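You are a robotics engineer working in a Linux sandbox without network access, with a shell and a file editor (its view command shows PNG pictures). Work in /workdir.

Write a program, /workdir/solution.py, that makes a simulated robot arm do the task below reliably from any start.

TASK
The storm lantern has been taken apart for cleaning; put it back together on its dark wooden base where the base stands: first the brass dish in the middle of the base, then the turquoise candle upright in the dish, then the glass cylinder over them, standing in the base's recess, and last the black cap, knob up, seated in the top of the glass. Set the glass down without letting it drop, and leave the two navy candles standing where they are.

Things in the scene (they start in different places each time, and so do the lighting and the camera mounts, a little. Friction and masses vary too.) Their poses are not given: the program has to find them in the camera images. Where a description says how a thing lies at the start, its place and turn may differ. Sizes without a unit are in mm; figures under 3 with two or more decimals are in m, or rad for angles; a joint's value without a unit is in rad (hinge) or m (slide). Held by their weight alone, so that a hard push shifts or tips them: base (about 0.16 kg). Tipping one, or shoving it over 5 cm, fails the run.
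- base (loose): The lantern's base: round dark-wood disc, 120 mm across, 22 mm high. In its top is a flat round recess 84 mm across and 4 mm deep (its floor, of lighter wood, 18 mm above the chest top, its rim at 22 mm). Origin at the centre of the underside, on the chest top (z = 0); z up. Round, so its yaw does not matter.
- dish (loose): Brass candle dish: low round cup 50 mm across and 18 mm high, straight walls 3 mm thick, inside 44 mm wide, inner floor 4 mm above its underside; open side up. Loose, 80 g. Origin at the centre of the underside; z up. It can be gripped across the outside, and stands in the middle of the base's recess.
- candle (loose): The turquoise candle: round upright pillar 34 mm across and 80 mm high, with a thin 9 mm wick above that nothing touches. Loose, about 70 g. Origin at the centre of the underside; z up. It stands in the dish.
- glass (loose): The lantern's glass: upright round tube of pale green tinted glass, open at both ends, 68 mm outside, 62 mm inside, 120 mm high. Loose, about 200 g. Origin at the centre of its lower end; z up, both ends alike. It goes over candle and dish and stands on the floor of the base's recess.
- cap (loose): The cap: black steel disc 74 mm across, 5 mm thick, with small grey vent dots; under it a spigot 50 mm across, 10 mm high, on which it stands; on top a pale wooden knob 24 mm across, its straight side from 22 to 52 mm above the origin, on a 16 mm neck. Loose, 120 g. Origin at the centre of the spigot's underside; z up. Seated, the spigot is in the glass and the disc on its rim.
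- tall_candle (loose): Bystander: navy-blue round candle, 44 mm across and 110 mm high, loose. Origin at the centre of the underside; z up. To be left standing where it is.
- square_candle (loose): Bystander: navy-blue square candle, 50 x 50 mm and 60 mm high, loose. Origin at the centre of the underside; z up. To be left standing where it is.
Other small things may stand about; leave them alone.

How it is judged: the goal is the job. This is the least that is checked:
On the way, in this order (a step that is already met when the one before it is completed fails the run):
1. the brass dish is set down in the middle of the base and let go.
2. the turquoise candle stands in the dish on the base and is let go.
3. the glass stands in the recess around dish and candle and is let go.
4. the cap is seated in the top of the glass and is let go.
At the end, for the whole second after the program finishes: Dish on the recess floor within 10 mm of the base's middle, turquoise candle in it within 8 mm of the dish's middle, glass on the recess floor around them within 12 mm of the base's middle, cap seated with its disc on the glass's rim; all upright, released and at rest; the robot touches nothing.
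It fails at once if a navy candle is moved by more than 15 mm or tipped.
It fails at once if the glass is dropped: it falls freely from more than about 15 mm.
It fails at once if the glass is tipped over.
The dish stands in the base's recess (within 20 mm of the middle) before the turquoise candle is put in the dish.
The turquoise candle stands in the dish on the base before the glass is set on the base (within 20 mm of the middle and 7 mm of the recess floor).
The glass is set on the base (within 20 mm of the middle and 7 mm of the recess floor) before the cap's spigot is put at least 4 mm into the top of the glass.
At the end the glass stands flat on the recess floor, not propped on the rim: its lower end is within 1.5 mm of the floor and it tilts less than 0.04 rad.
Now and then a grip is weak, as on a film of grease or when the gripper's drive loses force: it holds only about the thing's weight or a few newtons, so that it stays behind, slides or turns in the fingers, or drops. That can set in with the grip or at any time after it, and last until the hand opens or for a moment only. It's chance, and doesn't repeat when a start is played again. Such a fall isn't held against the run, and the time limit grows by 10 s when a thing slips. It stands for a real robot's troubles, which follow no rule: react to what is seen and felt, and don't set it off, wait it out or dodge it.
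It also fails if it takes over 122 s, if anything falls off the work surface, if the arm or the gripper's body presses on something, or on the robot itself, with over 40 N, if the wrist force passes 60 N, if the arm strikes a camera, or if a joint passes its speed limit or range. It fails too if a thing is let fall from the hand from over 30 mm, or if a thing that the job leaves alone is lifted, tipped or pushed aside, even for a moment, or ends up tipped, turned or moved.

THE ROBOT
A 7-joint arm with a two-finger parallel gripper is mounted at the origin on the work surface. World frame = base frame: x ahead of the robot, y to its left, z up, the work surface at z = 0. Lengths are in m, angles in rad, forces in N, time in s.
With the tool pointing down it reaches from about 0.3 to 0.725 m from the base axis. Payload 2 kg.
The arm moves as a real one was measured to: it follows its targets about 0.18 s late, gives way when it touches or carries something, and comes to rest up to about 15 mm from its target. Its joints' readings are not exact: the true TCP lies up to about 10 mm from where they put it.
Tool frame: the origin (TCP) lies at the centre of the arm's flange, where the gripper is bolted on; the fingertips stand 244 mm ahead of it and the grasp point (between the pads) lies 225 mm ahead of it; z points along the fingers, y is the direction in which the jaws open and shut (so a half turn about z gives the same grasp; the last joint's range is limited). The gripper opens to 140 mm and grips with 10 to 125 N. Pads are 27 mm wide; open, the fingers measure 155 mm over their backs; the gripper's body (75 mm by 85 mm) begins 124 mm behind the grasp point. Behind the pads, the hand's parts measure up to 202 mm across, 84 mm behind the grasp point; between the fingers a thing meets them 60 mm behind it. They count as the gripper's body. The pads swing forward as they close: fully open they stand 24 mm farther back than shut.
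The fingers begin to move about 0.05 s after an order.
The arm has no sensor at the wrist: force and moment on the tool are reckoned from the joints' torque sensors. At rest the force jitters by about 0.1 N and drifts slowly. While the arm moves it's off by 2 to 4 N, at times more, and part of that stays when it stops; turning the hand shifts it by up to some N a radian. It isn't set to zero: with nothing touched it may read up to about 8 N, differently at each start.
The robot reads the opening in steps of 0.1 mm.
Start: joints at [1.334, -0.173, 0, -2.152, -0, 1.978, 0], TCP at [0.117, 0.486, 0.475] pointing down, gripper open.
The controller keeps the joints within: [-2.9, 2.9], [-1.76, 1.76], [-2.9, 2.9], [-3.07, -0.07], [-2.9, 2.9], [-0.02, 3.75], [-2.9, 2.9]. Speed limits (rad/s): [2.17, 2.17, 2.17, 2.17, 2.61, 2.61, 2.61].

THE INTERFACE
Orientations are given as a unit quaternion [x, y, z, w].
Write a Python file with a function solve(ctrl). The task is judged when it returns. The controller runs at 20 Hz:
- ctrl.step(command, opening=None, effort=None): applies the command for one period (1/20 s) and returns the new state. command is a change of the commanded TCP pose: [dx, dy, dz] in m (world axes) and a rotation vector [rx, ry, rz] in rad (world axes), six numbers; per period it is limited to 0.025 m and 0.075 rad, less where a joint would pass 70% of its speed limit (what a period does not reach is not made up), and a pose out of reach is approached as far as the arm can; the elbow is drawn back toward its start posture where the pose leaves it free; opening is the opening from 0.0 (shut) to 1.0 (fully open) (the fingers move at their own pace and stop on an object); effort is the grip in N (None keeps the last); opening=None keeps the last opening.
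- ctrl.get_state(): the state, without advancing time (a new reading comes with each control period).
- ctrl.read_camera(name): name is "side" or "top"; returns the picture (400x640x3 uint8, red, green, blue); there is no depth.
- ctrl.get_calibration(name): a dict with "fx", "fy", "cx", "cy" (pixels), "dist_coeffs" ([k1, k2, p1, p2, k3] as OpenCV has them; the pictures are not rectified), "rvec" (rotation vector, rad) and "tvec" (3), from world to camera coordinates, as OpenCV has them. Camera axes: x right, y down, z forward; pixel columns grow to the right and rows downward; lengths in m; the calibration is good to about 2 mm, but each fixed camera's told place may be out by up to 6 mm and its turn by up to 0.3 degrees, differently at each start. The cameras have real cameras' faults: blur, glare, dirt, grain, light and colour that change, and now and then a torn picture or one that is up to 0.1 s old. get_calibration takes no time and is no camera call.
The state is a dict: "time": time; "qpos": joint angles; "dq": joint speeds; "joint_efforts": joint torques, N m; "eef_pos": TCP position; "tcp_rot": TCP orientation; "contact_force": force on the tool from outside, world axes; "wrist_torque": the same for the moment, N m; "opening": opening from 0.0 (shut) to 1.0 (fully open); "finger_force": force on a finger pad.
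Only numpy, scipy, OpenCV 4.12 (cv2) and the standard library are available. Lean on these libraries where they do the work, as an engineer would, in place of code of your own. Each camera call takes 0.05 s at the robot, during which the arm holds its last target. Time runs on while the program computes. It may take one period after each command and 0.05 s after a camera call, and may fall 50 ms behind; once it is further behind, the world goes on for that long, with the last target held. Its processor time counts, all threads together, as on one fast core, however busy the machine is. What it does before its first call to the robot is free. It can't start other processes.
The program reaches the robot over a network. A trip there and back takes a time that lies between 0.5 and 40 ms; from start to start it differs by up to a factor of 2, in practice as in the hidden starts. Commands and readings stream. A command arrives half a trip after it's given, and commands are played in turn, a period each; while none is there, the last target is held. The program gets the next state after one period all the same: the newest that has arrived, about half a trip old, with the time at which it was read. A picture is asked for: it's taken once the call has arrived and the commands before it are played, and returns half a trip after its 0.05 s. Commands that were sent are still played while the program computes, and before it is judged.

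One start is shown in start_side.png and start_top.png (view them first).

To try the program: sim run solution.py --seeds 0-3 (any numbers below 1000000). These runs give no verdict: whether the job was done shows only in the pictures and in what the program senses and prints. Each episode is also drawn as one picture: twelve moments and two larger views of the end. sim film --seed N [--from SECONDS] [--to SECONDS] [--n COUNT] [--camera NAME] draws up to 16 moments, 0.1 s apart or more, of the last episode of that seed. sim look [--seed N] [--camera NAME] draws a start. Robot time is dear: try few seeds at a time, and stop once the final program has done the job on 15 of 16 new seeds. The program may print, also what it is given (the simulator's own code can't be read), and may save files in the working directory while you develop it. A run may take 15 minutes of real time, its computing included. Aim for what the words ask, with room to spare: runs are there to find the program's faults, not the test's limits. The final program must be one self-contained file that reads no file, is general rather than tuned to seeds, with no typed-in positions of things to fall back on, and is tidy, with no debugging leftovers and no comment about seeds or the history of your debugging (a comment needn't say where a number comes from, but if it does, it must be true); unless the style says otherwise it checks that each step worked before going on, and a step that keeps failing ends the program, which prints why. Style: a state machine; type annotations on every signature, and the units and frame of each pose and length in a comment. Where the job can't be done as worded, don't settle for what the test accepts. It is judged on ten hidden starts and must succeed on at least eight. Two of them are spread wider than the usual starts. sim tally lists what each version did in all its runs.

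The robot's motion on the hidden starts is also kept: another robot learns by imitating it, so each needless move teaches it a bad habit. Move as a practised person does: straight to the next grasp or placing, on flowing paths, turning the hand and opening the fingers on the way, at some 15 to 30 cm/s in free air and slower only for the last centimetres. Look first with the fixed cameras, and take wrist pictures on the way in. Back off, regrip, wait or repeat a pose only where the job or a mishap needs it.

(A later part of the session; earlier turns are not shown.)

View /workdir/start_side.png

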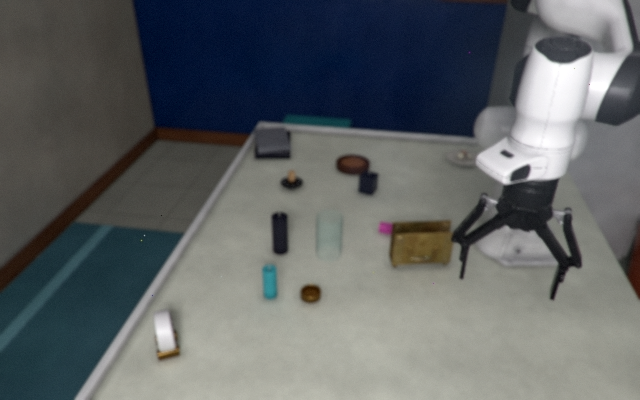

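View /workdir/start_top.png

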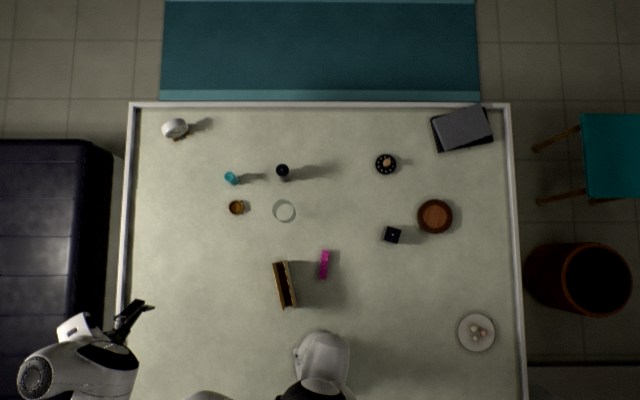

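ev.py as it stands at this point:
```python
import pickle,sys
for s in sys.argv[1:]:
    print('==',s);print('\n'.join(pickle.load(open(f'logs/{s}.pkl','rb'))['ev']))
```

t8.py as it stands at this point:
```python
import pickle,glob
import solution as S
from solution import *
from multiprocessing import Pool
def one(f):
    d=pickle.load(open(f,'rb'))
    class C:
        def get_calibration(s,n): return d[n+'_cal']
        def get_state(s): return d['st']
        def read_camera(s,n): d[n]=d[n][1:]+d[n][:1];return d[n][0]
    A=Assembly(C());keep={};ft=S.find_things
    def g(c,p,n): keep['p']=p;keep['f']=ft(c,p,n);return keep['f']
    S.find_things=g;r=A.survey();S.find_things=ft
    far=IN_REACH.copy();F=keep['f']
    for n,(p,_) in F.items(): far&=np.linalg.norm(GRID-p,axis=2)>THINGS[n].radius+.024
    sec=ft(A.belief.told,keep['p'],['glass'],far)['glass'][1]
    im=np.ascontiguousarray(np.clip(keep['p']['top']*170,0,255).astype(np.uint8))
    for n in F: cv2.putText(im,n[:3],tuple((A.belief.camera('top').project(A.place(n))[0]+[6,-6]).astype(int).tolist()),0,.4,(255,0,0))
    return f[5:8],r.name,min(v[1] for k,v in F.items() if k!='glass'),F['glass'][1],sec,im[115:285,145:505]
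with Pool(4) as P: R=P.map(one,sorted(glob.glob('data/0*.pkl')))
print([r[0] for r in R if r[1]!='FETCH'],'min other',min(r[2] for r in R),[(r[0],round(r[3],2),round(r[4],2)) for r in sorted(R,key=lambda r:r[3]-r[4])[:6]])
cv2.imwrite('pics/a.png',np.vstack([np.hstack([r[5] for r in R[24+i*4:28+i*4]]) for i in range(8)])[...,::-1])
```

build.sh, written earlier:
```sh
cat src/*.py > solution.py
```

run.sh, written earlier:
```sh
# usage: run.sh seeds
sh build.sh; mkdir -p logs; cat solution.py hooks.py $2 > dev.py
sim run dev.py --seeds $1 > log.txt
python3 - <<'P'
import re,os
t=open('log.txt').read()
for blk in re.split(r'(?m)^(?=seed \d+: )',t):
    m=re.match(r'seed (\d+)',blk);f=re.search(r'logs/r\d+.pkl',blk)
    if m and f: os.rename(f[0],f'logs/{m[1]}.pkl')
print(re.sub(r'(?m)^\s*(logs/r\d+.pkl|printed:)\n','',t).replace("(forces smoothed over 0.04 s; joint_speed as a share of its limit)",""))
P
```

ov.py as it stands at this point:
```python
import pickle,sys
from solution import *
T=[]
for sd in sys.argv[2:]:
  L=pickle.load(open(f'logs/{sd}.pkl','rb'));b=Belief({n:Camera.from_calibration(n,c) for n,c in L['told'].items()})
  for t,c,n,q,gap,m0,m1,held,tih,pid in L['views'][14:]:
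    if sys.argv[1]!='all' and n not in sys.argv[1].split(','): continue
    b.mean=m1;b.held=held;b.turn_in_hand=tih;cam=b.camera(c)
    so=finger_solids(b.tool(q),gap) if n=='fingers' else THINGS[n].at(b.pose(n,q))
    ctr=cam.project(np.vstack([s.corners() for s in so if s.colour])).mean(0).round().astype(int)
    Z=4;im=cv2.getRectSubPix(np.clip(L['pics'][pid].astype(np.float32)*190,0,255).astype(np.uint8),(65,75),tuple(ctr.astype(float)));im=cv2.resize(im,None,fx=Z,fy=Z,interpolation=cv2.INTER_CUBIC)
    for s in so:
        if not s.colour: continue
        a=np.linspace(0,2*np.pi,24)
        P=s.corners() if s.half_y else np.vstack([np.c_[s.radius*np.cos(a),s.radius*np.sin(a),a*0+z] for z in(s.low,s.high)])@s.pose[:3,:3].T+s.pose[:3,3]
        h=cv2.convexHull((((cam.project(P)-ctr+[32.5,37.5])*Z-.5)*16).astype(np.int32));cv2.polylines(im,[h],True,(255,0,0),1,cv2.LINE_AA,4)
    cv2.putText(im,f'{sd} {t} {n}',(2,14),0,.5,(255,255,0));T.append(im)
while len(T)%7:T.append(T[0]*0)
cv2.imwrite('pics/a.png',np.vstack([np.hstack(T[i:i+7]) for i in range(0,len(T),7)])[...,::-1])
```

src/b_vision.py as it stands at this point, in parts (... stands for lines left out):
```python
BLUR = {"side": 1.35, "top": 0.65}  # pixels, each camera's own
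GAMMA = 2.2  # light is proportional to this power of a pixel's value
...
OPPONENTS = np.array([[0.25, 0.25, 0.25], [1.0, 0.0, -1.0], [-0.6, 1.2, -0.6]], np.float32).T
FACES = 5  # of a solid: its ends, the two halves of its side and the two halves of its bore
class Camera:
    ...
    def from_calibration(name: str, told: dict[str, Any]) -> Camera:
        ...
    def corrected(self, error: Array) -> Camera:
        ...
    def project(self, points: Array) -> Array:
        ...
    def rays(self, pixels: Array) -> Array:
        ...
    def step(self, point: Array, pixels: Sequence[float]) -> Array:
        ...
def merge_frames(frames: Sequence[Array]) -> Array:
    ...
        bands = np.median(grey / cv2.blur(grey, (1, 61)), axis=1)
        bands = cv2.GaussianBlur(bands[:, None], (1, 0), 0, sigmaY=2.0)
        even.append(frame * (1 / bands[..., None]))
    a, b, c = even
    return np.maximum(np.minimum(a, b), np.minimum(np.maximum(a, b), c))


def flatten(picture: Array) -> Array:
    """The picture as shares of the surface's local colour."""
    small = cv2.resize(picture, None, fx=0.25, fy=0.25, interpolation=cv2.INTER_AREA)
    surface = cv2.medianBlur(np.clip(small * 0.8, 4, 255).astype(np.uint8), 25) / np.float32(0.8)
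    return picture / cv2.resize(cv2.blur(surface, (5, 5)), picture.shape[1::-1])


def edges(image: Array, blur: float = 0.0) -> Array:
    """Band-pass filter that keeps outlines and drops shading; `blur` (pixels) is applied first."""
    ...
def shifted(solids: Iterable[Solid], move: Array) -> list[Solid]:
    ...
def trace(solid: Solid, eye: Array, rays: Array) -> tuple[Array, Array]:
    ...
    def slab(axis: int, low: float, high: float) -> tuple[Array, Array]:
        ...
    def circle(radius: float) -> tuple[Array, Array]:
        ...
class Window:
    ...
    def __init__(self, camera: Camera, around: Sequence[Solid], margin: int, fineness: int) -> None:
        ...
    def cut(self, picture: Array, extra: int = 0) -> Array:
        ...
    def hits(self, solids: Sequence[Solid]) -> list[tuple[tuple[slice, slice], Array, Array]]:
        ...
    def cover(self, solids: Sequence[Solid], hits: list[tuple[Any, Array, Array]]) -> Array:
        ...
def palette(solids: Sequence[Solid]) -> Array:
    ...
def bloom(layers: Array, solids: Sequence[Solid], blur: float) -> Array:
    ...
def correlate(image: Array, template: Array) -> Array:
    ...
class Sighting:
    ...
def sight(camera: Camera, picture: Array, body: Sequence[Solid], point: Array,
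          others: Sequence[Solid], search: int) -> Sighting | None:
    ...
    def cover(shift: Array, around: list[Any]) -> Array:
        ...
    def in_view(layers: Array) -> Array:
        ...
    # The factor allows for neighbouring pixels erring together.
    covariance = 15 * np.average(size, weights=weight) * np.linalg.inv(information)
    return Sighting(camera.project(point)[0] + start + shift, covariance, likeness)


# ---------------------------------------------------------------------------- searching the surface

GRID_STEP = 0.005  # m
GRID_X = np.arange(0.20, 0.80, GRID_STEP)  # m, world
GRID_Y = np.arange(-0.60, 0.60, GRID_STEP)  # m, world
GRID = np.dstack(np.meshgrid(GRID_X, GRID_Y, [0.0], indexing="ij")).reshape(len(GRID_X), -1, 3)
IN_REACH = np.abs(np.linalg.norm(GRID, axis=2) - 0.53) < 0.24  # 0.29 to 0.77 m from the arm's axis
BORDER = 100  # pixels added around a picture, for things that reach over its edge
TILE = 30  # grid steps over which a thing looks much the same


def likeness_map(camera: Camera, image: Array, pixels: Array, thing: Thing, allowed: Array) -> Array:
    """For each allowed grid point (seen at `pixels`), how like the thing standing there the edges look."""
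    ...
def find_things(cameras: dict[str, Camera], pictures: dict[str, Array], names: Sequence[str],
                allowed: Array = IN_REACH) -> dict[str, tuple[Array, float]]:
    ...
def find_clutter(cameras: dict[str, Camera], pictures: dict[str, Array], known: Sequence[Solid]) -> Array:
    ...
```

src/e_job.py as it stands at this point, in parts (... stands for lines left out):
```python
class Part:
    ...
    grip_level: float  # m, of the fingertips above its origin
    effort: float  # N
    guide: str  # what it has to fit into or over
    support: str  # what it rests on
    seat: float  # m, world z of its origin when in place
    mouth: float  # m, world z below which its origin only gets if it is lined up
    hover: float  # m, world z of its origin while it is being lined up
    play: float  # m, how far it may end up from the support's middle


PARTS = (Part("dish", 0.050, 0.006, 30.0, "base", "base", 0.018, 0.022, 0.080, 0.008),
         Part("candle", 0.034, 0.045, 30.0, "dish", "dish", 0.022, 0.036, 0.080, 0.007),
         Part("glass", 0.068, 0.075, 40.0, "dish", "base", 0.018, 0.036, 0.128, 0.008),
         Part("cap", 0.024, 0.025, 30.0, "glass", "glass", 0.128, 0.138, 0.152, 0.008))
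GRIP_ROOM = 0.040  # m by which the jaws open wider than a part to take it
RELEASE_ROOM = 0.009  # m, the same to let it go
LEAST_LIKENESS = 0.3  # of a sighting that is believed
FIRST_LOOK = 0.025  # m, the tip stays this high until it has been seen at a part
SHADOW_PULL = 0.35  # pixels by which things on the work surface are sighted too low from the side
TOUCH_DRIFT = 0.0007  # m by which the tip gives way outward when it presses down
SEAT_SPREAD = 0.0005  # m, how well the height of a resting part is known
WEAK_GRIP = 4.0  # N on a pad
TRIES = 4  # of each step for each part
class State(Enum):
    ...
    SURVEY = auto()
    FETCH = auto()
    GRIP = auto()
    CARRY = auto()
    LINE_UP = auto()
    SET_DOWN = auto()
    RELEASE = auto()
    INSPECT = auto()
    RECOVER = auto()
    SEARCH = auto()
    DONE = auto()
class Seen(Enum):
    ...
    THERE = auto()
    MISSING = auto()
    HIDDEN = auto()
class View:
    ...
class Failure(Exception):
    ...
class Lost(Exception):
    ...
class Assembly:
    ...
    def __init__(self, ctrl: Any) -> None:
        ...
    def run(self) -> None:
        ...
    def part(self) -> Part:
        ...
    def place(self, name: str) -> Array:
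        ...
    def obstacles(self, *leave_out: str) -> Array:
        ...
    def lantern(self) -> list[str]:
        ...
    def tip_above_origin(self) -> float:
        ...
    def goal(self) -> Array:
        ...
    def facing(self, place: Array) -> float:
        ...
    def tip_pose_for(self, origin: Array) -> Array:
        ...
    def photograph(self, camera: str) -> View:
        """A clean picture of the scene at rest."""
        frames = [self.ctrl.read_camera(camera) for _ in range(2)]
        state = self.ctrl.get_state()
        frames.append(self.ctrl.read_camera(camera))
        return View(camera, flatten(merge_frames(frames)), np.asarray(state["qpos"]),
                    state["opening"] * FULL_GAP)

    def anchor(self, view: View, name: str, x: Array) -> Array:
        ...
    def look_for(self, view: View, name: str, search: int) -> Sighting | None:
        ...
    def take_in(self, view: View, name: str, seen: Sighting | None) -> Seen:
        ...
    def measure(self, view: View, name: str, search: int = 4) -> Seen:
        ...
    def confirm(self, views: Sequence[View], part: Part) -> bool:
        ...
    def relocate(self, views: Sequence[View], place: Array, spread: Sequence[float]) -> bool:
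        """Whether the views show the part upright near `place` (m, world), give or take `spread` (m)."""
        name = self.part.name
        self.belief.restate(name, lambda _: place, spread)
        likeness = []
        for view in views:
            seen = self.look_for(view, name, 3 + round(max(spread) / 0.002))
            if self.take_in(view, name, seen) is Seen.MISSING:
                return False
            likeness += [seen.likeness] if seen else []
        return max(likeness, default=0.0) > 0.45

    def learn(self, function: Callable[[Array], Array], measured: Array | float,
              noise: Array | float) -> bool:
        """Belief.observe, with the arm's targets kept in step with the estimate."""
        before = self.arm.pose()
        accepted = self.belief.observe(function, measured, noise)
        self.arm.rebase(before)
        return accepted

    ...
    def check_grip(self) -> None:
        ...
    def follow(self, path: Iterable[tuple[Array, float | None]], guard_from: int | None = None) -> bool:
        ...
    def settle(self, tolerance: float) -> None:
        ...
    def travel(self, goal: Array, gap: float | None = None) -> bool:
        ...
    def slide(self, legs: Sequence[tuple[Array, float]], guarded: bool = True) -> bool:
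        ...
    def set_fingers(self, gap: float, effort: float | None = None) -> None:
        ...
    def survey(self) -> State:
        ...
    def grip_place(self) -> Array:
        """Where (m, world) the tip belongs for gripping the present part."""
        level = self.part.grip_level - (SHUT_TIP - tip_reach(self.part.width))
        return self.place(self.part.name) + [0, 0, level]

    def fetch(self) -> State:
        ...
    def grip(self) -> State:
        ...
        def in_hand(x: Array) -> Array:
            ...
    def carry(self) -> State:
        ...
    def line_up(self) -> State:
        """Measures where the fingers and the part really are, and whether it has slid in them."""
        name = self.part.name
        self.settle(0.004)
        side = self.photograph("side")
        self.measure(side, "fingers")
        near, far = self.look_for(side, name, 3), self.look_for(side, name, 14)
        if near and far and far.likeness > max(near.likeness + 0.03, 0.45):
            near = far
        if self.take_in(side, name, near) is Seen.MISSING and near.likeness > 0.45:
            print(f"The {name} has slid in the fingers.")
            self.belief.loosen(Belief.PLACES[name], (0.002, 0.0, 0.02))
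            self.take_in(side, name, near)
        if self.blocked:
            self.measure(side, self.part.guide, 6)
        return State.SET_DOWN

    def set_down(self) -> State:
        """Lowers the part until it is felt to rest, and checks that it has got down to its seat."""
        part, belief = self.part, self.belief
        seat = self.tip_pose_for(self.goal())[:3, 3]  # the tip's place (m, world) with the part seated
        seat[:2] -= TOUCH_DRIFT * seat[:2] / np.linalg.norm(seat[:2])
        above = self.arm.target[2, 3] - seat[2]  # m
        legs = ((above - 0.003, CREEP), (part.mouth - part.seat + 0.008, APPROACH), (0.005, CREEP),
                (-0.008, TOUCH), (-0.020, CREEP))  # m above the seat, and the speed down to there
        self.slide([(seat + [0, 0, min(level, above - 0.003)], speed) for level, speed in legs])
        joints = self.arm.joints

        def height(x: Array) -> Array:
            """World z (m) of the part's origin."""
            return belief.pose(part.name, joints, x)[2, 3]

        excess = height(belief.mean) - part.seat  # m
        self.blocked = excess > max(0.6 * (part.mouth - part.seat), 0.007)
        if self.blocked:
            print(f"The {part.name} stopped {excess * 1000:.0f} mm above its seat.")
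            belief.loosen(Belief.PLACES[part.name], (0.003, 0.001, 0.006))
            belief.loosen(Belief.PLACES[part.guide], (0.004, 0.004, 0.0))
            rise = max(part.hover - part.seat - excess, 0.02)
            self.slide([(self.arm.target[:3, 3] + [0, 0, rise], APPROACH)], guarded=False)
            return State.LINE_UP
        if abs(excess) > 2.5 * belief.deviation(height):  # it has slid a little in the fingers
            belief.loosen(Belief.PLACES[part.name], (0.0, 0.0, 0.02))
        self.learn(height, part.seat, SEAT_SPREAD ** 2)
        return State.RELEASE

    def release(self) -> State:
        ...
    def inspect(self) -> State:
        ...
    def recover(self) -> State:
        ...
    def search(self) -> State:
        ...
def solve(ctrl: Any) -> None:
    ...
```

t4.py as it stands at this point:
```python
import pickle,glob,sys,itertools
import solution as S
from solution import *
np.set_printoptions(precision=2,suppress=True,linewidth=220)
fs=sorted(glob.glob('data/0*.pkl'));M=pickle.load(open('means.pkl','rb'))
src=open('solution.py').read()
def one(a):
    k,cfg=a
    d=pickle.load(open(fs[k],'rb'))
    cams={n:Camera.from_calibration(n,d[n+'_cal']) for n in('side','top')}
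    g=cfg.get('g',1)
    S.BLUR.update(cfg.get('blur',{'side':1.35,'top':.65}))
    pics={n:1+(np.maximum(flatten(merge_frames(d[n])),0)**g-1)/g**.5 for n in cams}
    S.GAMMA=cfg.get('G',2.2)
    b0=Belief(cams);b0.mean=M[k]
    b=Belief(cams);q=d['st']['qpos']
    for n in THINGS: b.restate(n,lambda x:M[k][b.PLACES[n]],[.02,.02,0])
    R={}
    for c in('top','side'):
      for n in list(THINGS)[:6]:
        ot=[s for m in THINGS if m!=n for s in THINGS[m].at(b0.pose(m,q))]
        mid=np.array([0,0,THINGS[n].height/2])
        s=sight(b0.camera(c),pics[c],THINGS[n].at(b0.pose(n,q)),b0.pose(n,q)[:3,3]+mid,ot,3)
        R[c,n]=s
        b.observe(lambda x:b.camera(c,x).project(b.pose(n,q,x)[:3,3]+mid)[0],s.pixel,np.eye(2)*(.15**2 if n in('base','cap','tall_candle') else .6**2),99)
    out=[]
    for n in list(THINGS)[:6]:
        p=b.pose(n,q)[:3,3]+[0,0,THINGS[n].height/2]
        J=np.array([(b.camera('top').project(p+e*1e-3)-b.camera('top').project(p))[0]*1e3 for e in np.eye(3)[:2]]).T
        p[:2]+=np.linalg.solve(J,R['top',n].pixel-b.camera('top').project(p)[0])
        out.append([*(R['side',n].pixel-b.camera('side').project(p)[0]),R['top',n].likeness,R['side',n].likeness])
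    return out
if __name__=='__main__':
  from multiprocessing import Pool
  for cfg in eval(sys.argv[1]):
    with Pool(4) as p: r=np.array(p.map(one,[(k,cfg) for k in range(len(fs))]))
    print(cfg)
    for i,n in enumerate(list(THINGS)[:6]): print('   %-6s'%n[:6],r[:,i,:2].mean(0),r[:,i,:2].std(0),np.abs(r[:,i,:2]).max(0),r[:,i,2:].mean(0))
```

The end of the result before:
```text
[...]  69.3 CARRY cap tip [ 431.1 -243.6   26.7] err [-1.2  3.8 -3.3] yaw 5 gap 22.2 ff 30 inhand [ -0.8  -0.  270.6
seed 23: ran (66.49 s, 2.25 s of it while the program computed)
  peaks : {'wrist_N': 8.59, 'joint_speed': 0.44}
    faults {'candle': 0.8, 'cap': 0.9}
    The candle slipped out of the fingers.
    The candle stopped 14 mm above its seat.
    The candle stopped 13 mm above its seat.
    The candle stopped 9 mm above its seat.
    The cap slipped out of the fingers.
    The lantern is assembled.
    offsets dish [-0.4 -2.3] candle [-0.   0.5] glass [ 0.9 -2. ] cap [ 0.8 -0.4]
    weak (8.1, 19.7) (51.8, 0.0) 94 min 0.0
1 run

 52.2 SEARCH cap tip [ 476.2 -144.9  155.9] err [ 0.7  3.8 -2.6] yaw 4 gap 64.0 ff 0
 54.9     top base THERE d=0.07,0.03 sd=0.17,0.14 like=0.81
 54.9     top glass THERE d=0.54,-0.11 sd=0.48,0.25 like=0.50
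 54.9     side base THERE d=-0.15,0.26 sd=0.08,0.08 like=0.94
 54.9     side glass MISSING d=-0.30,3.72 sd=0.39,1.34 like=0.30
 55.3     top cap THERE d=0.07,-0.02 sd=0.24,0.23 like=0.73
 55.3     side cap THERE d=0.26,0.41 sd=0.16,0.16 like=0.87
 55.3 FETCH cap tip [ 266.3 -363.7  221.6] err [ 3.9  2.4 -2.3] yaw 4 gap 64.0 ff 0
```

```bash
cd /workdir; python3 ev.py 23 | sed -n '4,48p' | cut -c1-190; sed -i 's/b.turn_in_hand=tih;//' ov.py; python3 ov.py dish,candle 23
```

View /workdir/pics/a.png

```text
  6.3     side fingers THERE d=0.37,-0.16 sd=0.14,0.20 like=0.98
  6.3 GRIP dish tip [620.7 -85.   25.5] err [-1.4  3.8 -4.5] yaw 14 gap 90.0 ff 0
  7.9 CARRY dish tip [621.2 -84.3   5.4] err [-1.6  3.8 -4.4] yaw 14 gap 47.4 ff 30 inhand [ -0.7   0.  249.4] off [210.9 309.5 -18. ]
  9.9 LINE_UP dish tip [ 414.6 -382.6   86.1] err [ 1.2  3.5 -4.1] yaw 4 gap 47.9 ff 14 inhand [ -0.7   0.  249.4] off [ 4.2 11.3 62.7]
 10.6     side fingers THERE d=-0.37,-0.35 sd=0.27,0.38 like=0.95
 10.7     side dish THERE d=-0.80,0.12 sd=0.18,0.19 like=0.92
 10.7 SET_DOWN dish tip [ 412.2 -393.9   84.1] err [ 2.3  4.3 -3.8] yaw 4 gap 47.9 ff 14 inhand [  0.3  -0.  249.9] off [ 3.1 -0.8 60.2]
 12.0 RELEASE dish tip [ 408.5 -393.7   23.2] err [ 1.9  4.7 -3.2] yaw 4 gap 47.9 ff 14 inhand [  0.3  -0.  249.4] off [-0.6  0.  -0.2]
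 12.2 FETCH candle tip [ 409.6 -393.6   22.9] err [ 1.9  4.7 -3.2] yaw 4 gap 59.0 ff 0
 16.7     side fingers THERE d=-0.09,-0.04 sd=0.15,0.24 like=0.95
 16.7     top dish THERE d=1.28,-0.06 sd=0.49,0.52 like=0.86
 16.7     side dish HIDDEN
 16.7 GRIP candle tip [481.7 169.1  43.8] err [-3.1  2.9 -3.1] yaw 10 gap 74.0 ff 0
 17.1 CARRY candle tip [481.7 168.5  44.4] err [-3.1  2.9 -3.1] yaw 10 gap 32.3 ff 29 inhand [ -1.1  -0.  288.4] off [ 71.8 562.2 -22. ]
 17.7 RECOVER candle tip [481.  163.7  84.8] err [-2.8  3.  -3.3] yaw 4 gap 21.2 ff 0 inhand [ -1.1  -0.  288.4] off [ 70.8 557.2  18.4]
 19.1     side candle THERE d=0.33,-0.87 sd=0.12,0.18 like=0.89
 19.1 FETCH candle tip [477.2 134.7 119.8] err [-2.4  3.6 -3.5] yaw 4 gap 74.0 ff 0
 21.3     side fingers THERE d=0.02,-0.07 sd=0.16,0.22 like=0.95
 21.3     top dish THERE d=1.18,0.02 sd=0.65,0.57 like=0.84
 21.3     side dish HIDDEN
 21.3 GRIP candle tip [481.5 165.4  44.9] err [-3.   3.  -3.6] yaw 10 gap 74.0 ff 0
 21.6 CARRY candle tip [481.3 164.9  45.2] err [-3.   3.  -3.6] yaw 10 gap 32.2 ff 29 inhand [ -0.8  -0.  289.2] off [ 71.6 558.3 -22. ]
 24.5 LINE_UP candle tip [ 411.7 -386.   131.3] err [ 2.6  4.2 -4. ] yaw 4 gap 31.5 ff 30 inhand [ -0.8  -0.  289.2] off [ 1.5  8.  64.1]
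 25.5     side fingers THERE d=-0.03,-0.29 sd=0.45,0.74 like=0.61
 25.5     side candle THERE d=-1.28,1.19 sd=0.37,0.69 like=0.55
 25.5 SET_DOWN candle tip [ 412.7 -395.4  126. ] err [ 3.5  4.9 -3.7] yaw 4 gap 31.5 ff 30 inhand [  0.6  -0.  290.1] off [ 4.7 -2.2 57.8]
 27.1 LINE_UP candle tip [ 408.7 -392.2  111. ] err [ 3.3  5.  -3.7] yaw 4 gap 31.5 ff 30 inhand [  0.6  -0.  290.1] off [ 0.3  1.2 42.9]
 27.6     side fingers THERE d=0.13,-0.39 sd=0.61,0.83 like=0.58
 27.6     side candle THERE d=-0.33,0.31 sd=0.41,0.89 like=0.49
 27.6     side dish HIDDEN
 27.6 SET_DOWN candle tip [ 408.4 -392.6  130.2] err [ 3.5  4.9 -3.5] yaw 4 gap 31.5 ff 30 inhand [  1.4  -0.  291.2] off [ 1.   0.7 61.1]
 29.2 LINE_UP candle tip [ 407.7 -392.2  110.8] err [ 3.3  5.  -3.5] yaw 4 gap 31.5 ff 30 inhand [  1.4  -0.  291.2] off [ 0.1  1.3 41.6]
 29.8     side fingers THERE d=0.00,-0.10 sd=0.66,1.04 like=0.53
 29.8     side candle THERE d=-0.14,1.37 sd=0.34,0.71 like=0.54
 29.8     side dish HIDDEN
 29.8 SET_DOWN candle tip [ 407.4 -392.3  130.8] err [ 3.5  5.  -3.5] yaw 4 gap 31.5 ff 30 inhand [  1.6  -0.1 295.4] off [ 0.2  1.1 57.4]
 31.4 LINE_UP candle tip [ 407.8 -392.4  118.5] err [ 3.4  5.  -3.5] yaw 4 gap 31.5 ff 30 inhand [  1.6  -0.1 295.4] off [ 0.5  1.  45.1]
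 32.0     side fingers THERE d=0.21,-0.39 sd=0.77,1.17 like=0.46
 32.0     side candle THERE d=-0.08,1.16 sd=0.31,0.61 like=0.55
 32.0     side dish HIDDEN
 32.0 SET_DOWN candle tip [ 407.3 -392.4  135.4] err [ 3.5  4.9 -3.4] yaw 4 gap 31.5 ff 30 inhand [  1.8  -0.1 299.2] off [ 0.3  1.  58.2]
 33.1 RELEASE candle tip [ 407.2 -393.8   81.7] err [ 3.2  4.5 -3.9] yaw 4 gap 31.5 ff 31 inhand [  1.8   0.8 303.5] off [ 0.1 -1.6  0.2]
 33.4 FETCH glass tip [ 407.3 -394.1   81.5] err [ 3.2  4.5 -3.9] yaw 4 gap 43.0 ff 0
 38.4     side fingers THERE d=0.05,-0.81 sd=0.13,0.21 like=0.94
 38.4     top candle THERE d=-1.37,0.26 sd=0.32,0.17 like=0.64
```

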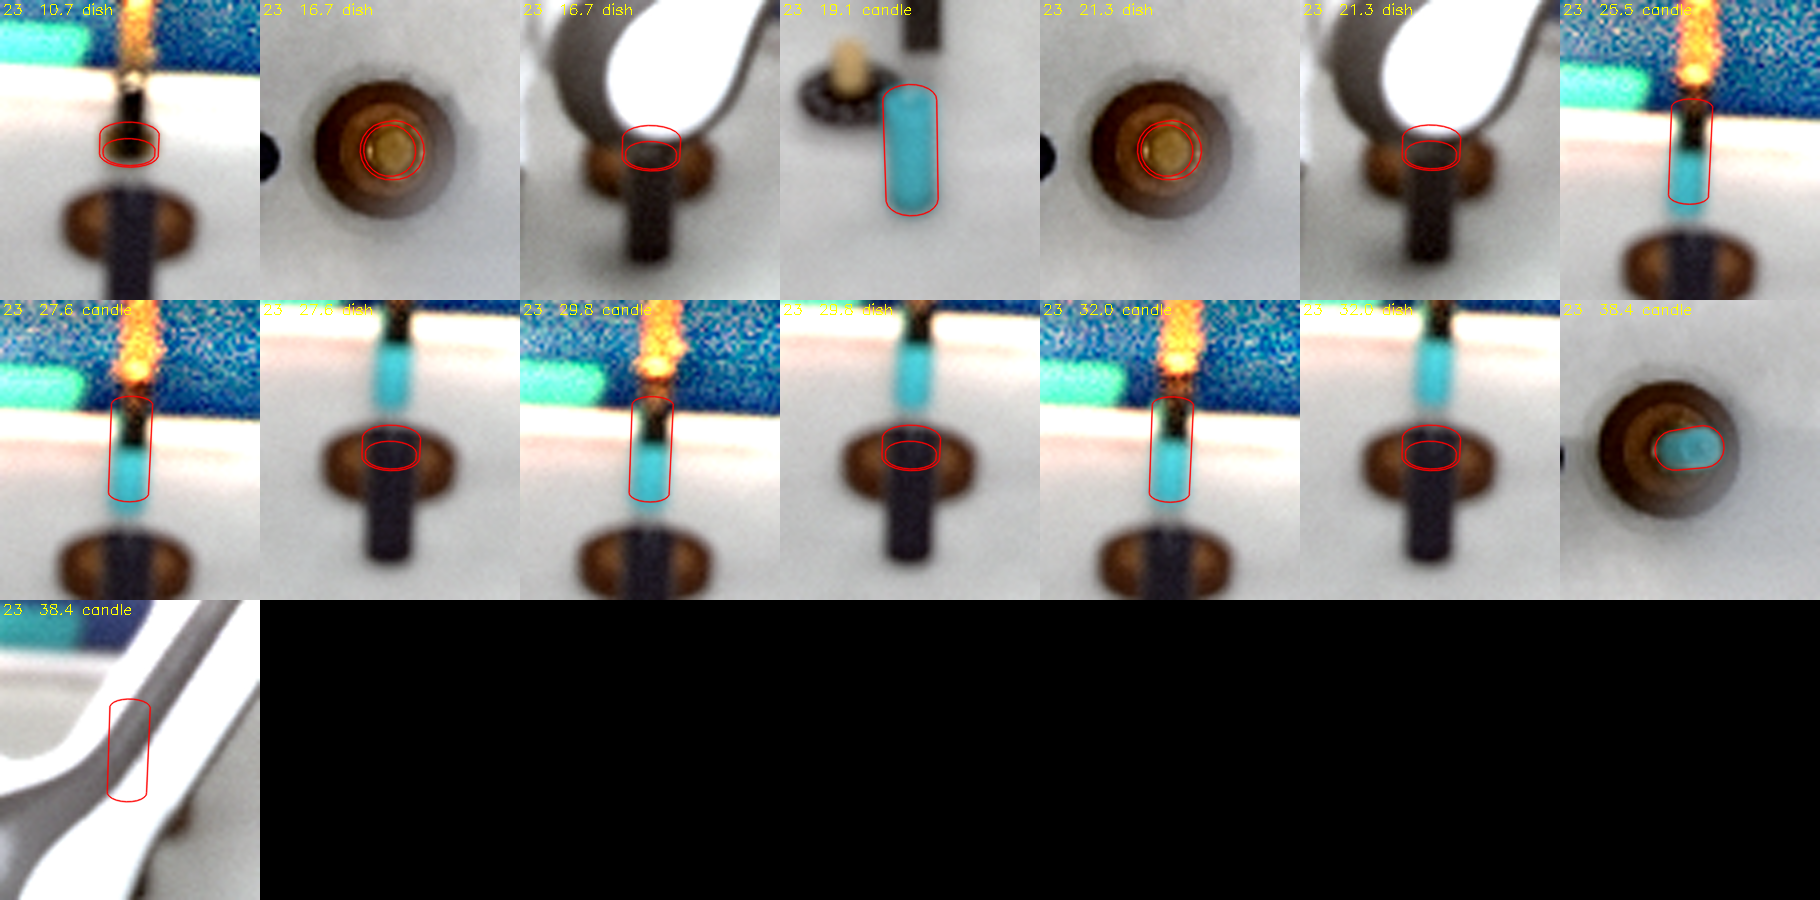

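```bash
cd /workdir; python3 - <<'E'
def edit(p,*prs):
    s=open(p).read()
    for a,b in prs:
        assert a in s,(p,a); s=s.replace(a,b)
    open(p,'w').write(s)
grid='''GRID_STEP = 0.005  # m
GRID_X = np.arange(0.20, 0.80, GRID_STEP)  # m, world
GRID_Y = np.arange(-0.60, 0.60, GRID_STEP)  # m, world
GRID = np.dstack(np.meshgrid(GRID_X, GRID_Y, [0.0], indexing="ij")).reshape(len(GRID_X), -1, 3)
'''
edit('src/b_vision.py',(grid,""),("FACES = 5 ","# The part of the work surface that is searched, as a grid of points (m, world).\n"+grid+"FACES = 5 "),
('''def flatten(picture: Array) -> Array:
    """The picture as shares of the surface's local colour."""
    small = cv2.resize(picture, None, fx=0.25, fy=0.25, interpolation=cv2.INTER_AREA)
''','''def flatten(camera: Camera, picture: Array) -> Array:
    """The picture as shares of the work surface's local colour."""
    small = cv2.resize(picture, None, fx=0.25, fy=0.25, interpolation=cv2.INTER_AREA)
    outline = np.rint(camera.project(GRID[[0, 0, -1, -1], [0, -1, -1, 0]]) / 4).astype(np.int32)
    inside = cv2.fillConvexPoly(np.zeros(small.shape[:2], np.uint8), outline, 1) > 0
    small[~inside] = np.median(small[inside], axis=0)
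'''),("    return picture / cv2.resize(cv2.blur(surface, (5, 5))","    return picture / cv2.resize(cv2.blur(surface, (7, 7))"))
edit('src/e_job.py',('''        return View(camera, flatten(merge_frames(frames)), np.asarray(state["qpos"]),
                    state["opening"] * FULL_GAP)''','''        picture = flatten(self.belief.told[camera], merge_frames(frames))
        return View(camera, picture, np.asarray(state["qpos"]), state["opening"] * FULL_GAP)'''))
edit('t4.py',("flatten(merge_frames(d[n]))","flatten(cams[n],merge_frames(d[n]))"),("'data/0*.pkl'));","'data/0*.pkl'))[:24];"))
E
sh build.sh; export OPENBLAS_NUM_THREADS=1; python3 t4.py "[{}]"; python3 t8.py; echo 0 > fault.txt; sed -i 's/^FAULTS=.*/FAULTS=[dict(candle=0.8)]/' inject.py; sh run.sh 23 inject.py | grep -v drawn; sh run.sh 10 | grep -v drawn; python3 ev.py 23 10 | grep -E 'side (candle|glass|fing|cap)|==' ;  python3 ov.py dish,candle,glass,cap 23 10
```

View /workdir/pics/a.png

```text
{}
   base   [ 0.04 -0.01] [0.11 0.11] [0.29 0.28] [0.8  0.91]
   dish   [-0.21  0.19] [0.29 0.31] [0.67 1.02] [0.76 0.9 ]
   candle [-0.07 -0.18] [0.3  0.26] [0.73 1.03] [0.77 0.9 ]
   glass  [-0.06 -0.65] [0.31 0.3 ] [0.81 1.25] [0.89 0.74]
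   cap    [ 0.11 -0.  ] [0.13 0.08] [0.47 0.17] [0.74 0.81]
   tall_c [-0.13  0.05] [0.11 0.07] [0.32 0.2 ] [0.82 0.93]
[] min other 0.36041495203971863 [('011', 0.36, 0.22), ('033', 0.51, 0.32), ('010', 0.52, 0.32), ('029', 0.43, 0.21), ('032', 0.5, 0.28), ('007', 0.45, 0.22)]
seed 23: ran (56.35 s, 2.21 s of it while the program computed)
  peaks : {'wrist_N': 5.47, 'joint_speed': 0.44}
    faults {'candle': 0.8}
    The candle slipped out of the fingers.
    The lantern is assembled.
    offsets dish [-0.6 -2.4] candle [-0.   0.2] glass [ 0.9 -1.9] cap [0.2 0.6]
    weak (17.9, 11.5) (18.2, 0.0) 7 min 0.0
1 run

seed 10: ran (40.78 s, 1.73 s of it while the program computed)
  peaks : {'wrist_N': 6.49, 'joint_speed': 0.61}
    The lantern is assembled.
    offsets dish [-0.5  1.7] candle [ 0.4 -1.2] glass [1. 1.] cap [ 0.2 -1.4]
1 run

== 23
  6.2     side fingers THERE d=0.34,-0.12 sd=0.14,0.20 like=0.98
 10.6     side fingers THERE d=-0.45,0.02 sd=0.30,0.35 like=0.95
 16.6     side fingers THERE d=-0.03,-0.10 sd=0.14,0.21 like=0.95
 21.7     side candle THERE d=0.33,0.14 sd=0.11,0.16 like=0.93
 25.2     side fingers THERE d=-0.39,-0.50 sd=0.14,0.25 like=0.81
 29.2     side fingers THERE d=0.07,-0.10 sd=0.26,0.40 like=0.82
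 29.2     side candle THERE d=-0.03,0.19 sd=0.17,0.35 like=0.85
 36.1     side fingers THERE d=0.80,-0.29 sd=0.14,0.19 like=0.94
 36.2     side candle HIDDEN
 41.4     side fingers THERE d=-0.19,0.32 sd=0.23,0.42 like=0.56
 41.4     side glass MISSING d=-0.35,-0.76 sd=0.57,1.25 like=-0.08
 47.9     side fingers THERE d=0.06,-0.52 sd=0.43,1.63 like=0.96
 48.0     side glass THERE d=-0.48,3.00 sd=0.61,2.48 like=0.72
 51.8     side fingers MISSING d=-0.21,4.61 sd=0.60,2.69 like=0.21
 51.9     side cap MISSING d=-0.40,-0.27 sd=0.85,0.51 like=0.25
 54.8     side cap THERE d=-0.17,-0.75 sd=0.26,0.28 like=0.63
== 10
  6.3     side fingers THERE d=0.30,1.42 sd=0.20,0.30 like=0.95
 10.7     side fingers THERE d=0.14,-0.30 sd=0.20,0.39 like=0.94
 15.8     side fingers THERE d=0.17,-0.30 sd=0.13,0.19 like=0.96
 19.2     side fingers THERE d=0.07,0.31 sd=0.18,0.25 like=0.94
 19.2     side candle THERE d=-0.34,0.28 sd=0.12,0.29 like=0.92
 24.4     side fingers THERE d=-0.20,-0.43 sd=0.09,0.16 like=0.98
 24.4     side candle THERE d=0.03,-0.03 sd=0.12,0.27 like=0.91
 27.5     side fingers THERE d=0.13,0.35 sd=0.19,0.35 like=0.87
 27.5     side glass MISSING d=-0.35,-0.15 sd=0.48,0.98 like=0.25
 33.1     side fingers THERE d=0.35,-0.18 sd=0.17,2.51 like=0.98
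 33.2     side glass THERE d=-0.49,0.26 sd=0.19,0.54 like=0.67
 36.2     side fingers THERE d=1.23,-0.39 sd=0.91,1.81 like=0.53
 36.3     side cap THERE d=-0.73,-0.56 sd=0.34,0.27 like=0.71
 39.4     side cap THERE d=-0.11,0.05 sd=0.15,0.18 like=0.87
```

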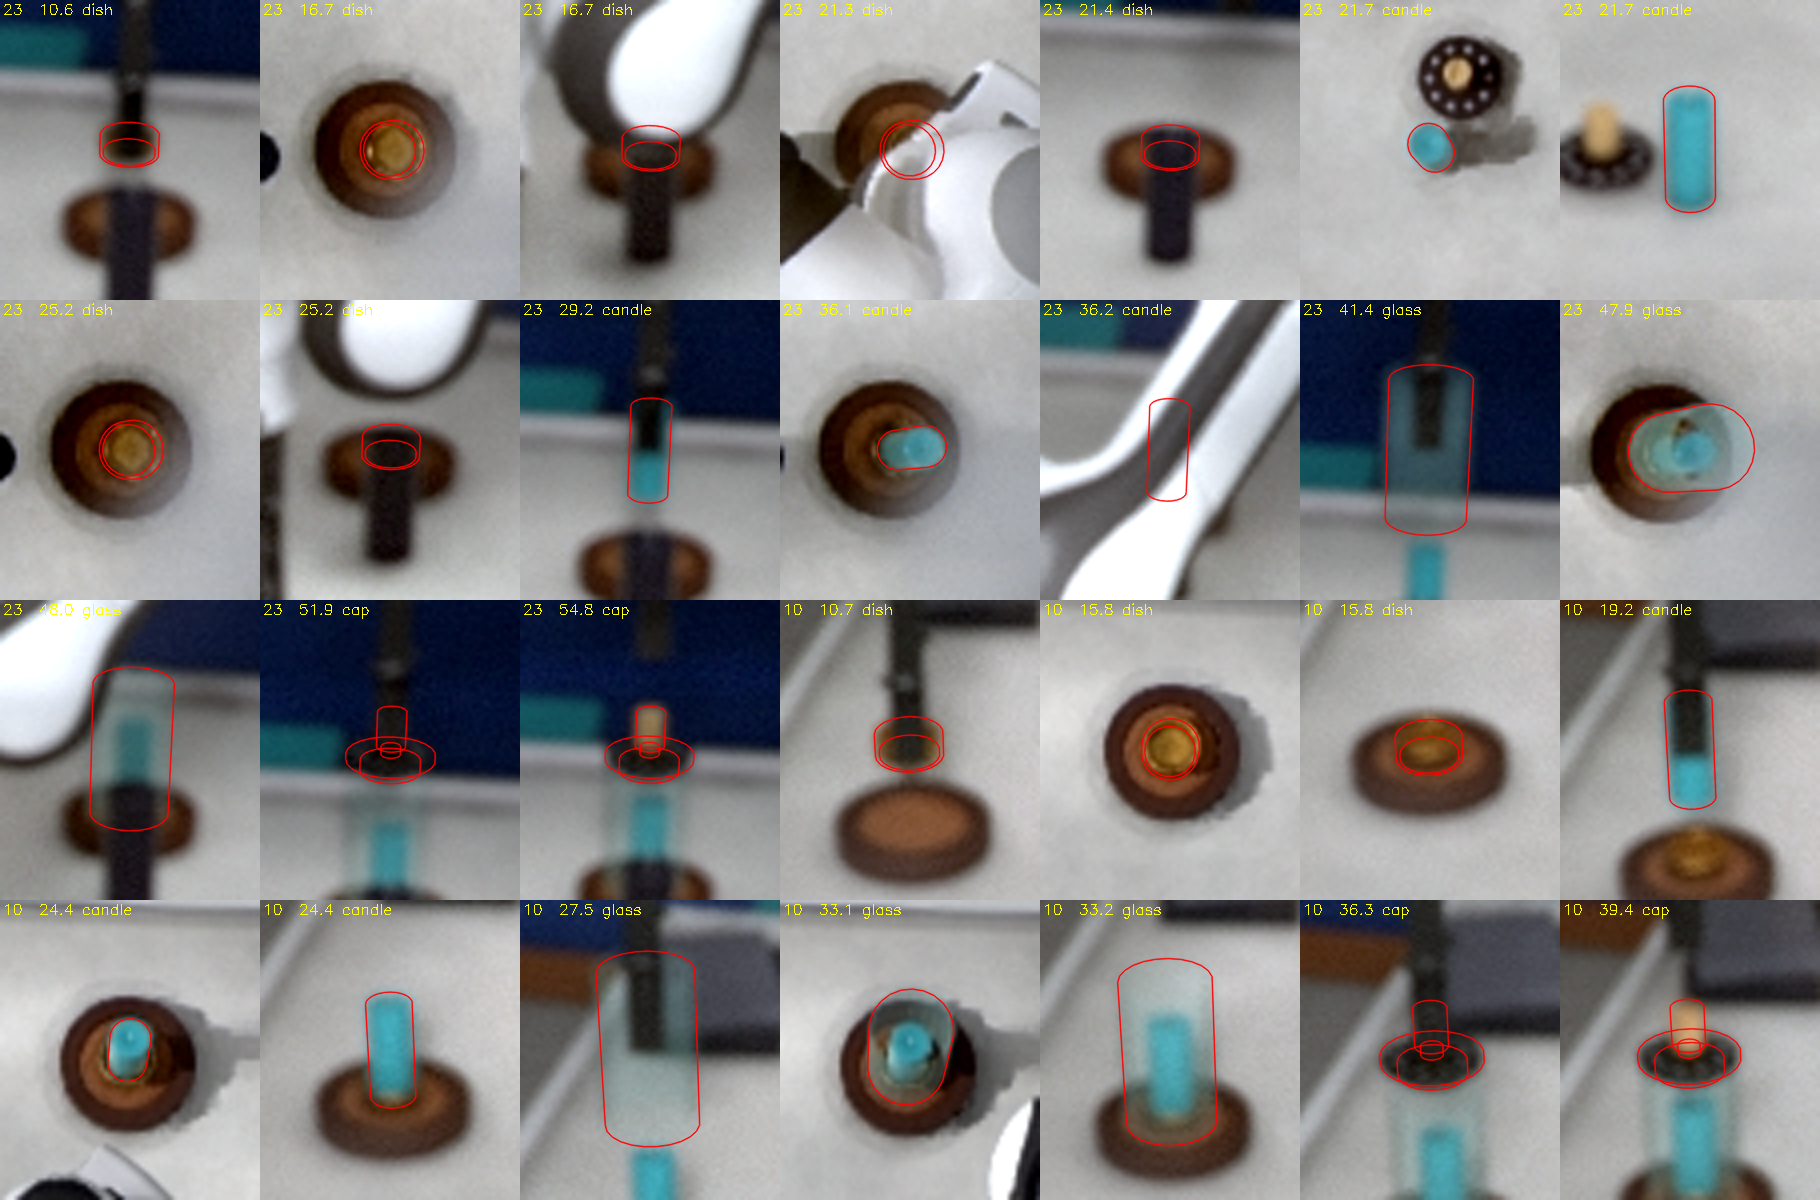

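```bash
cd /workdir; python3 - <<'E'
def edit(p,*prs):
    s=open(p).read()
    for a,b in prs:
        assert a in s,(p,a); s=s.replace(a,b)
    open(p,'w').write(s)
s=open('src/e_job.py').read();a=s.index("        likeness = []\n");b=s.index("    def learn(self")
s=s[:a]+'''        best, doubted = 0.0, False
        for view in views:
            seen = self.look_for(view, name, 3 + round(max(spread) / 0.002))
            result = self.take_in(view, name, seen)
            doubted |= result is Seen.MISSING
            if result is Seen.THERE:
                best = max(best, seen.likeness)
        return best > (0.7 if doubted else 0.45)

    def looks_seated(self, excess: float) -> bool:
        """Whether the held part, thought to be `excess` (m) above its seat, is seen to be down on it."""
        name, side = self.part.name, self.photograph("side")
        drops = np.outer([0.0, excess, excess - 0.005], [0, 0, 1])  # m, world
        points = self.anchor(side, name, self.belief.mean) - drops
        thought, seated, nearly = self.belief.camera("side").project(points)[:, 1]  # pixel rows
        seen = self.look_for(side, name, 2 + round(seated - thought))
        return bool(seen and seen.likeness > LEAST_LIKENESS and abs(seen.pixel[1] - seated) < seated - nearly)

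'''+s[b:];open('src/e_job.py','w').write(s)
edit('src/e_job.py',
("self.blocked = excess > max(0.6 * (part.mouth - part.seat), 0.007)","self.blocked = excess > max(0.6 * (part.mouth - part.seat), 0.007) and not self.looks_seated(excess)"),
('''        legs = ((above''','''        # However far the part is thought to have slid, it must be down before the move ends.
        lowest = min(part.hang - self.tip_above_origin(), 0.0) - 0.020  # m
        legs = ((above'''),("(-0.020, CREEP))","(lowest, CREEP))"),
("# it has slid a little in the fingers","# it has slid in the fingers"),
('''        level = self.part.grip_level - (SHUT_TIP - tip_reach(self.part.width))
        return self.place(self.part.name) + [0, 0, level]''','''        return self.place(self.part.name) + [0, 0, self.part.hang]'''),
('''from the support's middle
''','''from the support's middle

    @property
    def hang(self) -> float:
        """How far (m) its origin is below the hand's tip when it is gripped as planned."""
        return self.grip_level - (SHUT_TIP - tip_reach(self.width))
'''),
("        if near and far and far.likeness > max(near.likeness + 0.03, 0.45):","        if near and far and far.pixel[1] > near.pixel[1] and far.likeness > max(near.likeness + 0.03, 0.45):"))
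E
sh build.sh; cat > slip.py <<'E'

# ---- fault injection: let the part slide a little early in the carry; optionally hide it from line-up
_st=Rec.step
def st(s,c,o,e):
    A=CUR['A'];n=A.part.name
    if CUR['state']=='carry' and n in('candle','glass'):
        CUR[n]=CUR.get(n,0)+1
        if CUR[n]==15: o=(A.part.width+.001)/.14
        if CUR[n]==16: o=0.
    return _st(s,c,o,e)
Rec.step=st
_lf=Assembly.look_for
def lf(A,v,n,k): return None if CUR['state']=='line_up' and n=='glass' and not A.blocked else _lf(A,v,n,k)
Assembly.look_for=lf
_ls=Assembly.looks_seated
def ls(A,e): r=_ls(A,e);print('looks_seated',A.part.name,e,r);return r
Assembly.looks_seated=ls
E
sh run.sh 24-25 slip.py | grep -v drawn; python3 ev.py 24 25 | grep -E 'SET_DOWN|RELEASE' | sed 's/tip.*inhand//'
```

```text
seed 24: ran (42.16 s, 2.3 s of it while the program computed)
  peaks : {'wrist_N': 6.24, 'joint_speed': 0.54}
    The lantern is assembled.
    offsets dish [-0.6  2. ] candle [-0.3 -0.7] glass [0.6 1. ] cap [ 0.4 -1.1]
    weak (17.0, 0.0) (25.2, 14.2) 3 min 0.0
seed 25: ran (44.08 s, 1.79 s of it while the program computed)
  peaks : {'wrist_N': 6.65, 'joint_speed': 0.45}
    The lantern is assembled.
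    offsets dish [0.6 3. ] candle [ 1.1 -0.5] glass [2.1 2.1] cap [ 0.7 -0.7]
    weak (19.2, 11.1) (28.8, 14.6) 70 min 1.8
2 run

 10.7 SET_DOWN dish  [ -0.3  -0.  249.7] off [-1.1  2.8 62.4]
 12.2 RELEASE dish  [ -0.3  -0.  249.8] off [-1.2  2.2 -0.2]
 19.1 SET_DOWN candle  [ -3.7  -0.1 292.7] off [-0.6 -0.4 55.8]
 20.1 RELEASE candle  [ -3.7  -0.1 300.4] off [-0.5  0.4  0. ]
 27.8 SET_DOWN glass  [ -1.7   0.  317.1] off [  0.3  -1.5 110.7]
 29.8 RELEASE glass  [ -1.7  -0.  317.1] off [ 0.8 -0.2  0. ]
 38.1 SET_DOWN cap  [ -2.   -0.  269.9] off [ 0.7  2.8 21.6]
 39.4 RELEASE cap  [ -2.   -0.  269.9] off [ 0.1 -0.6 -0. ]
 12.5 SET_DOWN dish  [  0.4  -0.  248.3] off [-1.2  0.4 58.4]
 13.9 RELEASE dish  [  0.4  -0.  247.6] off [ 0.9  1.7 -0.2]
 21.9 SET_DOWN candle  [ -1.2  -0.1 292.2] off [-1.9  1.1 54.4]
 23.3 RELEASE candle  [ -1.2  -0.1 295.2] off [1.9 0.3 0. ]
 31.3 SET_DOWN glass  [ -1.4   0.  316.6] off [ -1.9  -0.6 106.7]
 33.4 RELEASE glass  [ -1.3  -0.  316. ] off [ 1.7  0.5 -0.1]
 39.9 SET_DOWN cap  [  0.9   0.  269.3] off [ 1.2 -1.6 21.7]
 41.1 RELEASE cap  [  0.9  -0.  269. ] off [ 1.2  0.1 -0.2]
```

```bash
cd /workdir; python3 - <<'E'
s=open('src/e_job.py').read();a=s.index("        near, far = self.look_for");b=s.index("        if self.blocked:\n            self.measure")
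s=s[:a]+'''        seen, far = self.look_for(side, name, 3), self.look_for(side, name, 14)
        if seen and far and far.pixel[1] > seen.pixel[1] and far.likeness > max(seen.likeness + 0.03, 0.45):
            seen = far
        expected = self.belief.camera("side").project(self.anchor(side, name, self.belief.mean))[0]  # pixel
        if seen and seen.likeness > 0.45 and np.abs(seen.pixel - expected).max() > 1.5:
            print(f"The {name} does not sit in the fingers as it was gripped.")
            self.belief.loosen(Belief.PLACES[name], (0.002, 0.0, 0.02))
        self.take_in(side, name, seen)
'''+s[b:];open('src/e_job.py','w').write(s)
E
sed -i 's/if CUR\[n\]==16: o=0./if CUR[n]==(16 if n=="candle" else 17): o=0./; s/A.part.width+.001/A.part.width+(.001 if n=="candle" else -.0003)/' slip.py
sh run.sh 24 slip.py | grep -v drawn; python3 ev.py 24 | grep -E 'SET_DOWN|RELEASE' | sed 's/tip.*inhand//'
sed -i "s/n=='glass' and not/n in('glass','candle') and not/" slip.py; sh run.sh 24 slip.py | grep -v drawn;  python3 ev.py 24 | grep -E 'SET_DOWN|RELEASE' | sed 's/tip.*inhand//'
```

```text
seed 24: ran (41.66 s, 1.55 s of it while the program computed)
  peaks : {'wrist_N': 6.45, 'joint_speed': 0.54}
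    The candle does not sit in the fingers as it was gripped.
    The lantern is assembled.
    offsets dish [-0.5  0.8] candle [-0.3  0.3] glass [0.6 1.1] cap [-0.5 -0.9]
    weak (16.1, 0.0) (16.2, 10.9) 2 min 0.0
1 run

  9.8 SET_DOWN dish  [ -0.3  -0.  249.7] off [-1.1  2.9 62.4]
 11.3 RELEASE dish  [ -0.4  -0.  249.8] off [-1.4  2.1 -0.2]
 18.1 SET_DOWN candle  [ -4.6  -0.  298. ] off [-0.3 -1.6 50. ]
 19.4 RELEASE candle  [ -4.6   0.  299.3] off [-0.2 -0.1  0.1]
 27.2 SET_DOWN glass  [ -2.    0.  317.4] off [  0.5  -1.4 110.6]
 29.2 RELEASE glass  [ -2.    0.  317.1] off [ 0.9 -0.1 -0.1]
 37.7 SET_DOWN cap  [ -2.2  -0.  270.7] off [ 0.4  3.2 20.8]
 38.8 RELEASE cap  [ -2.2  -0.  270.6] off [-0.8 -0.4 -0.1]
seed 24: ran (28.78 s, 1.77 s of it while the program computed)
  peaks : {'wrist_N': 6.4, 'joint_speed': 0.54}
    looks_seated candle 0.010540496995156322 False
    The candle stopped 11 mm above its seat.
    The candle does not sit in the fingers as it was gripped.
    looks_seated candle 0.015146982439444921 False
    The candle stopped 15 mm above its seat.
    looks_seated candle 0.013400105966081953 False
    The candle stopped 13 mm above its seat.
    looks_seated candle 0.013087011819819937 False
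    The candle stopped 13 mm above its seat.
    Stopped: LINE_UP keeps failing for the candle.
    offsets dish [ -2.4 -15.9] candle [0.  6.3] glass [-196.8 -323.4] cap [ -10.7 -214.9]
    weak (16.4, 0.0) (16.5, 11.0) 2 min 0.0
1 run

 10.1 SET_DOWN dish  [ -0.4  -0.  249.8] off [-0.9  3.  62.6]
 11.7 RELEASE dish  [ -0.4  -0.  249.8] off [-1.2  2.3 -0.2]
 18.4 SET_DOWN candle  [ -2.8   0.  289.9] off [ 1.  -1.  58.7]
 20.8 SET_DOWN candle  [ -4.6  -0.  298. ] off [ 1.7  5.3 53.3]
 23.2 SET_DOWN candle  [ -5.   -0.1 300.6] off [-2.2  4.7 58.5]
 25.6 SET_DOWN candle  [ -5.1  -0.1 300.9] off [-1.5  0.5 60.9]
```

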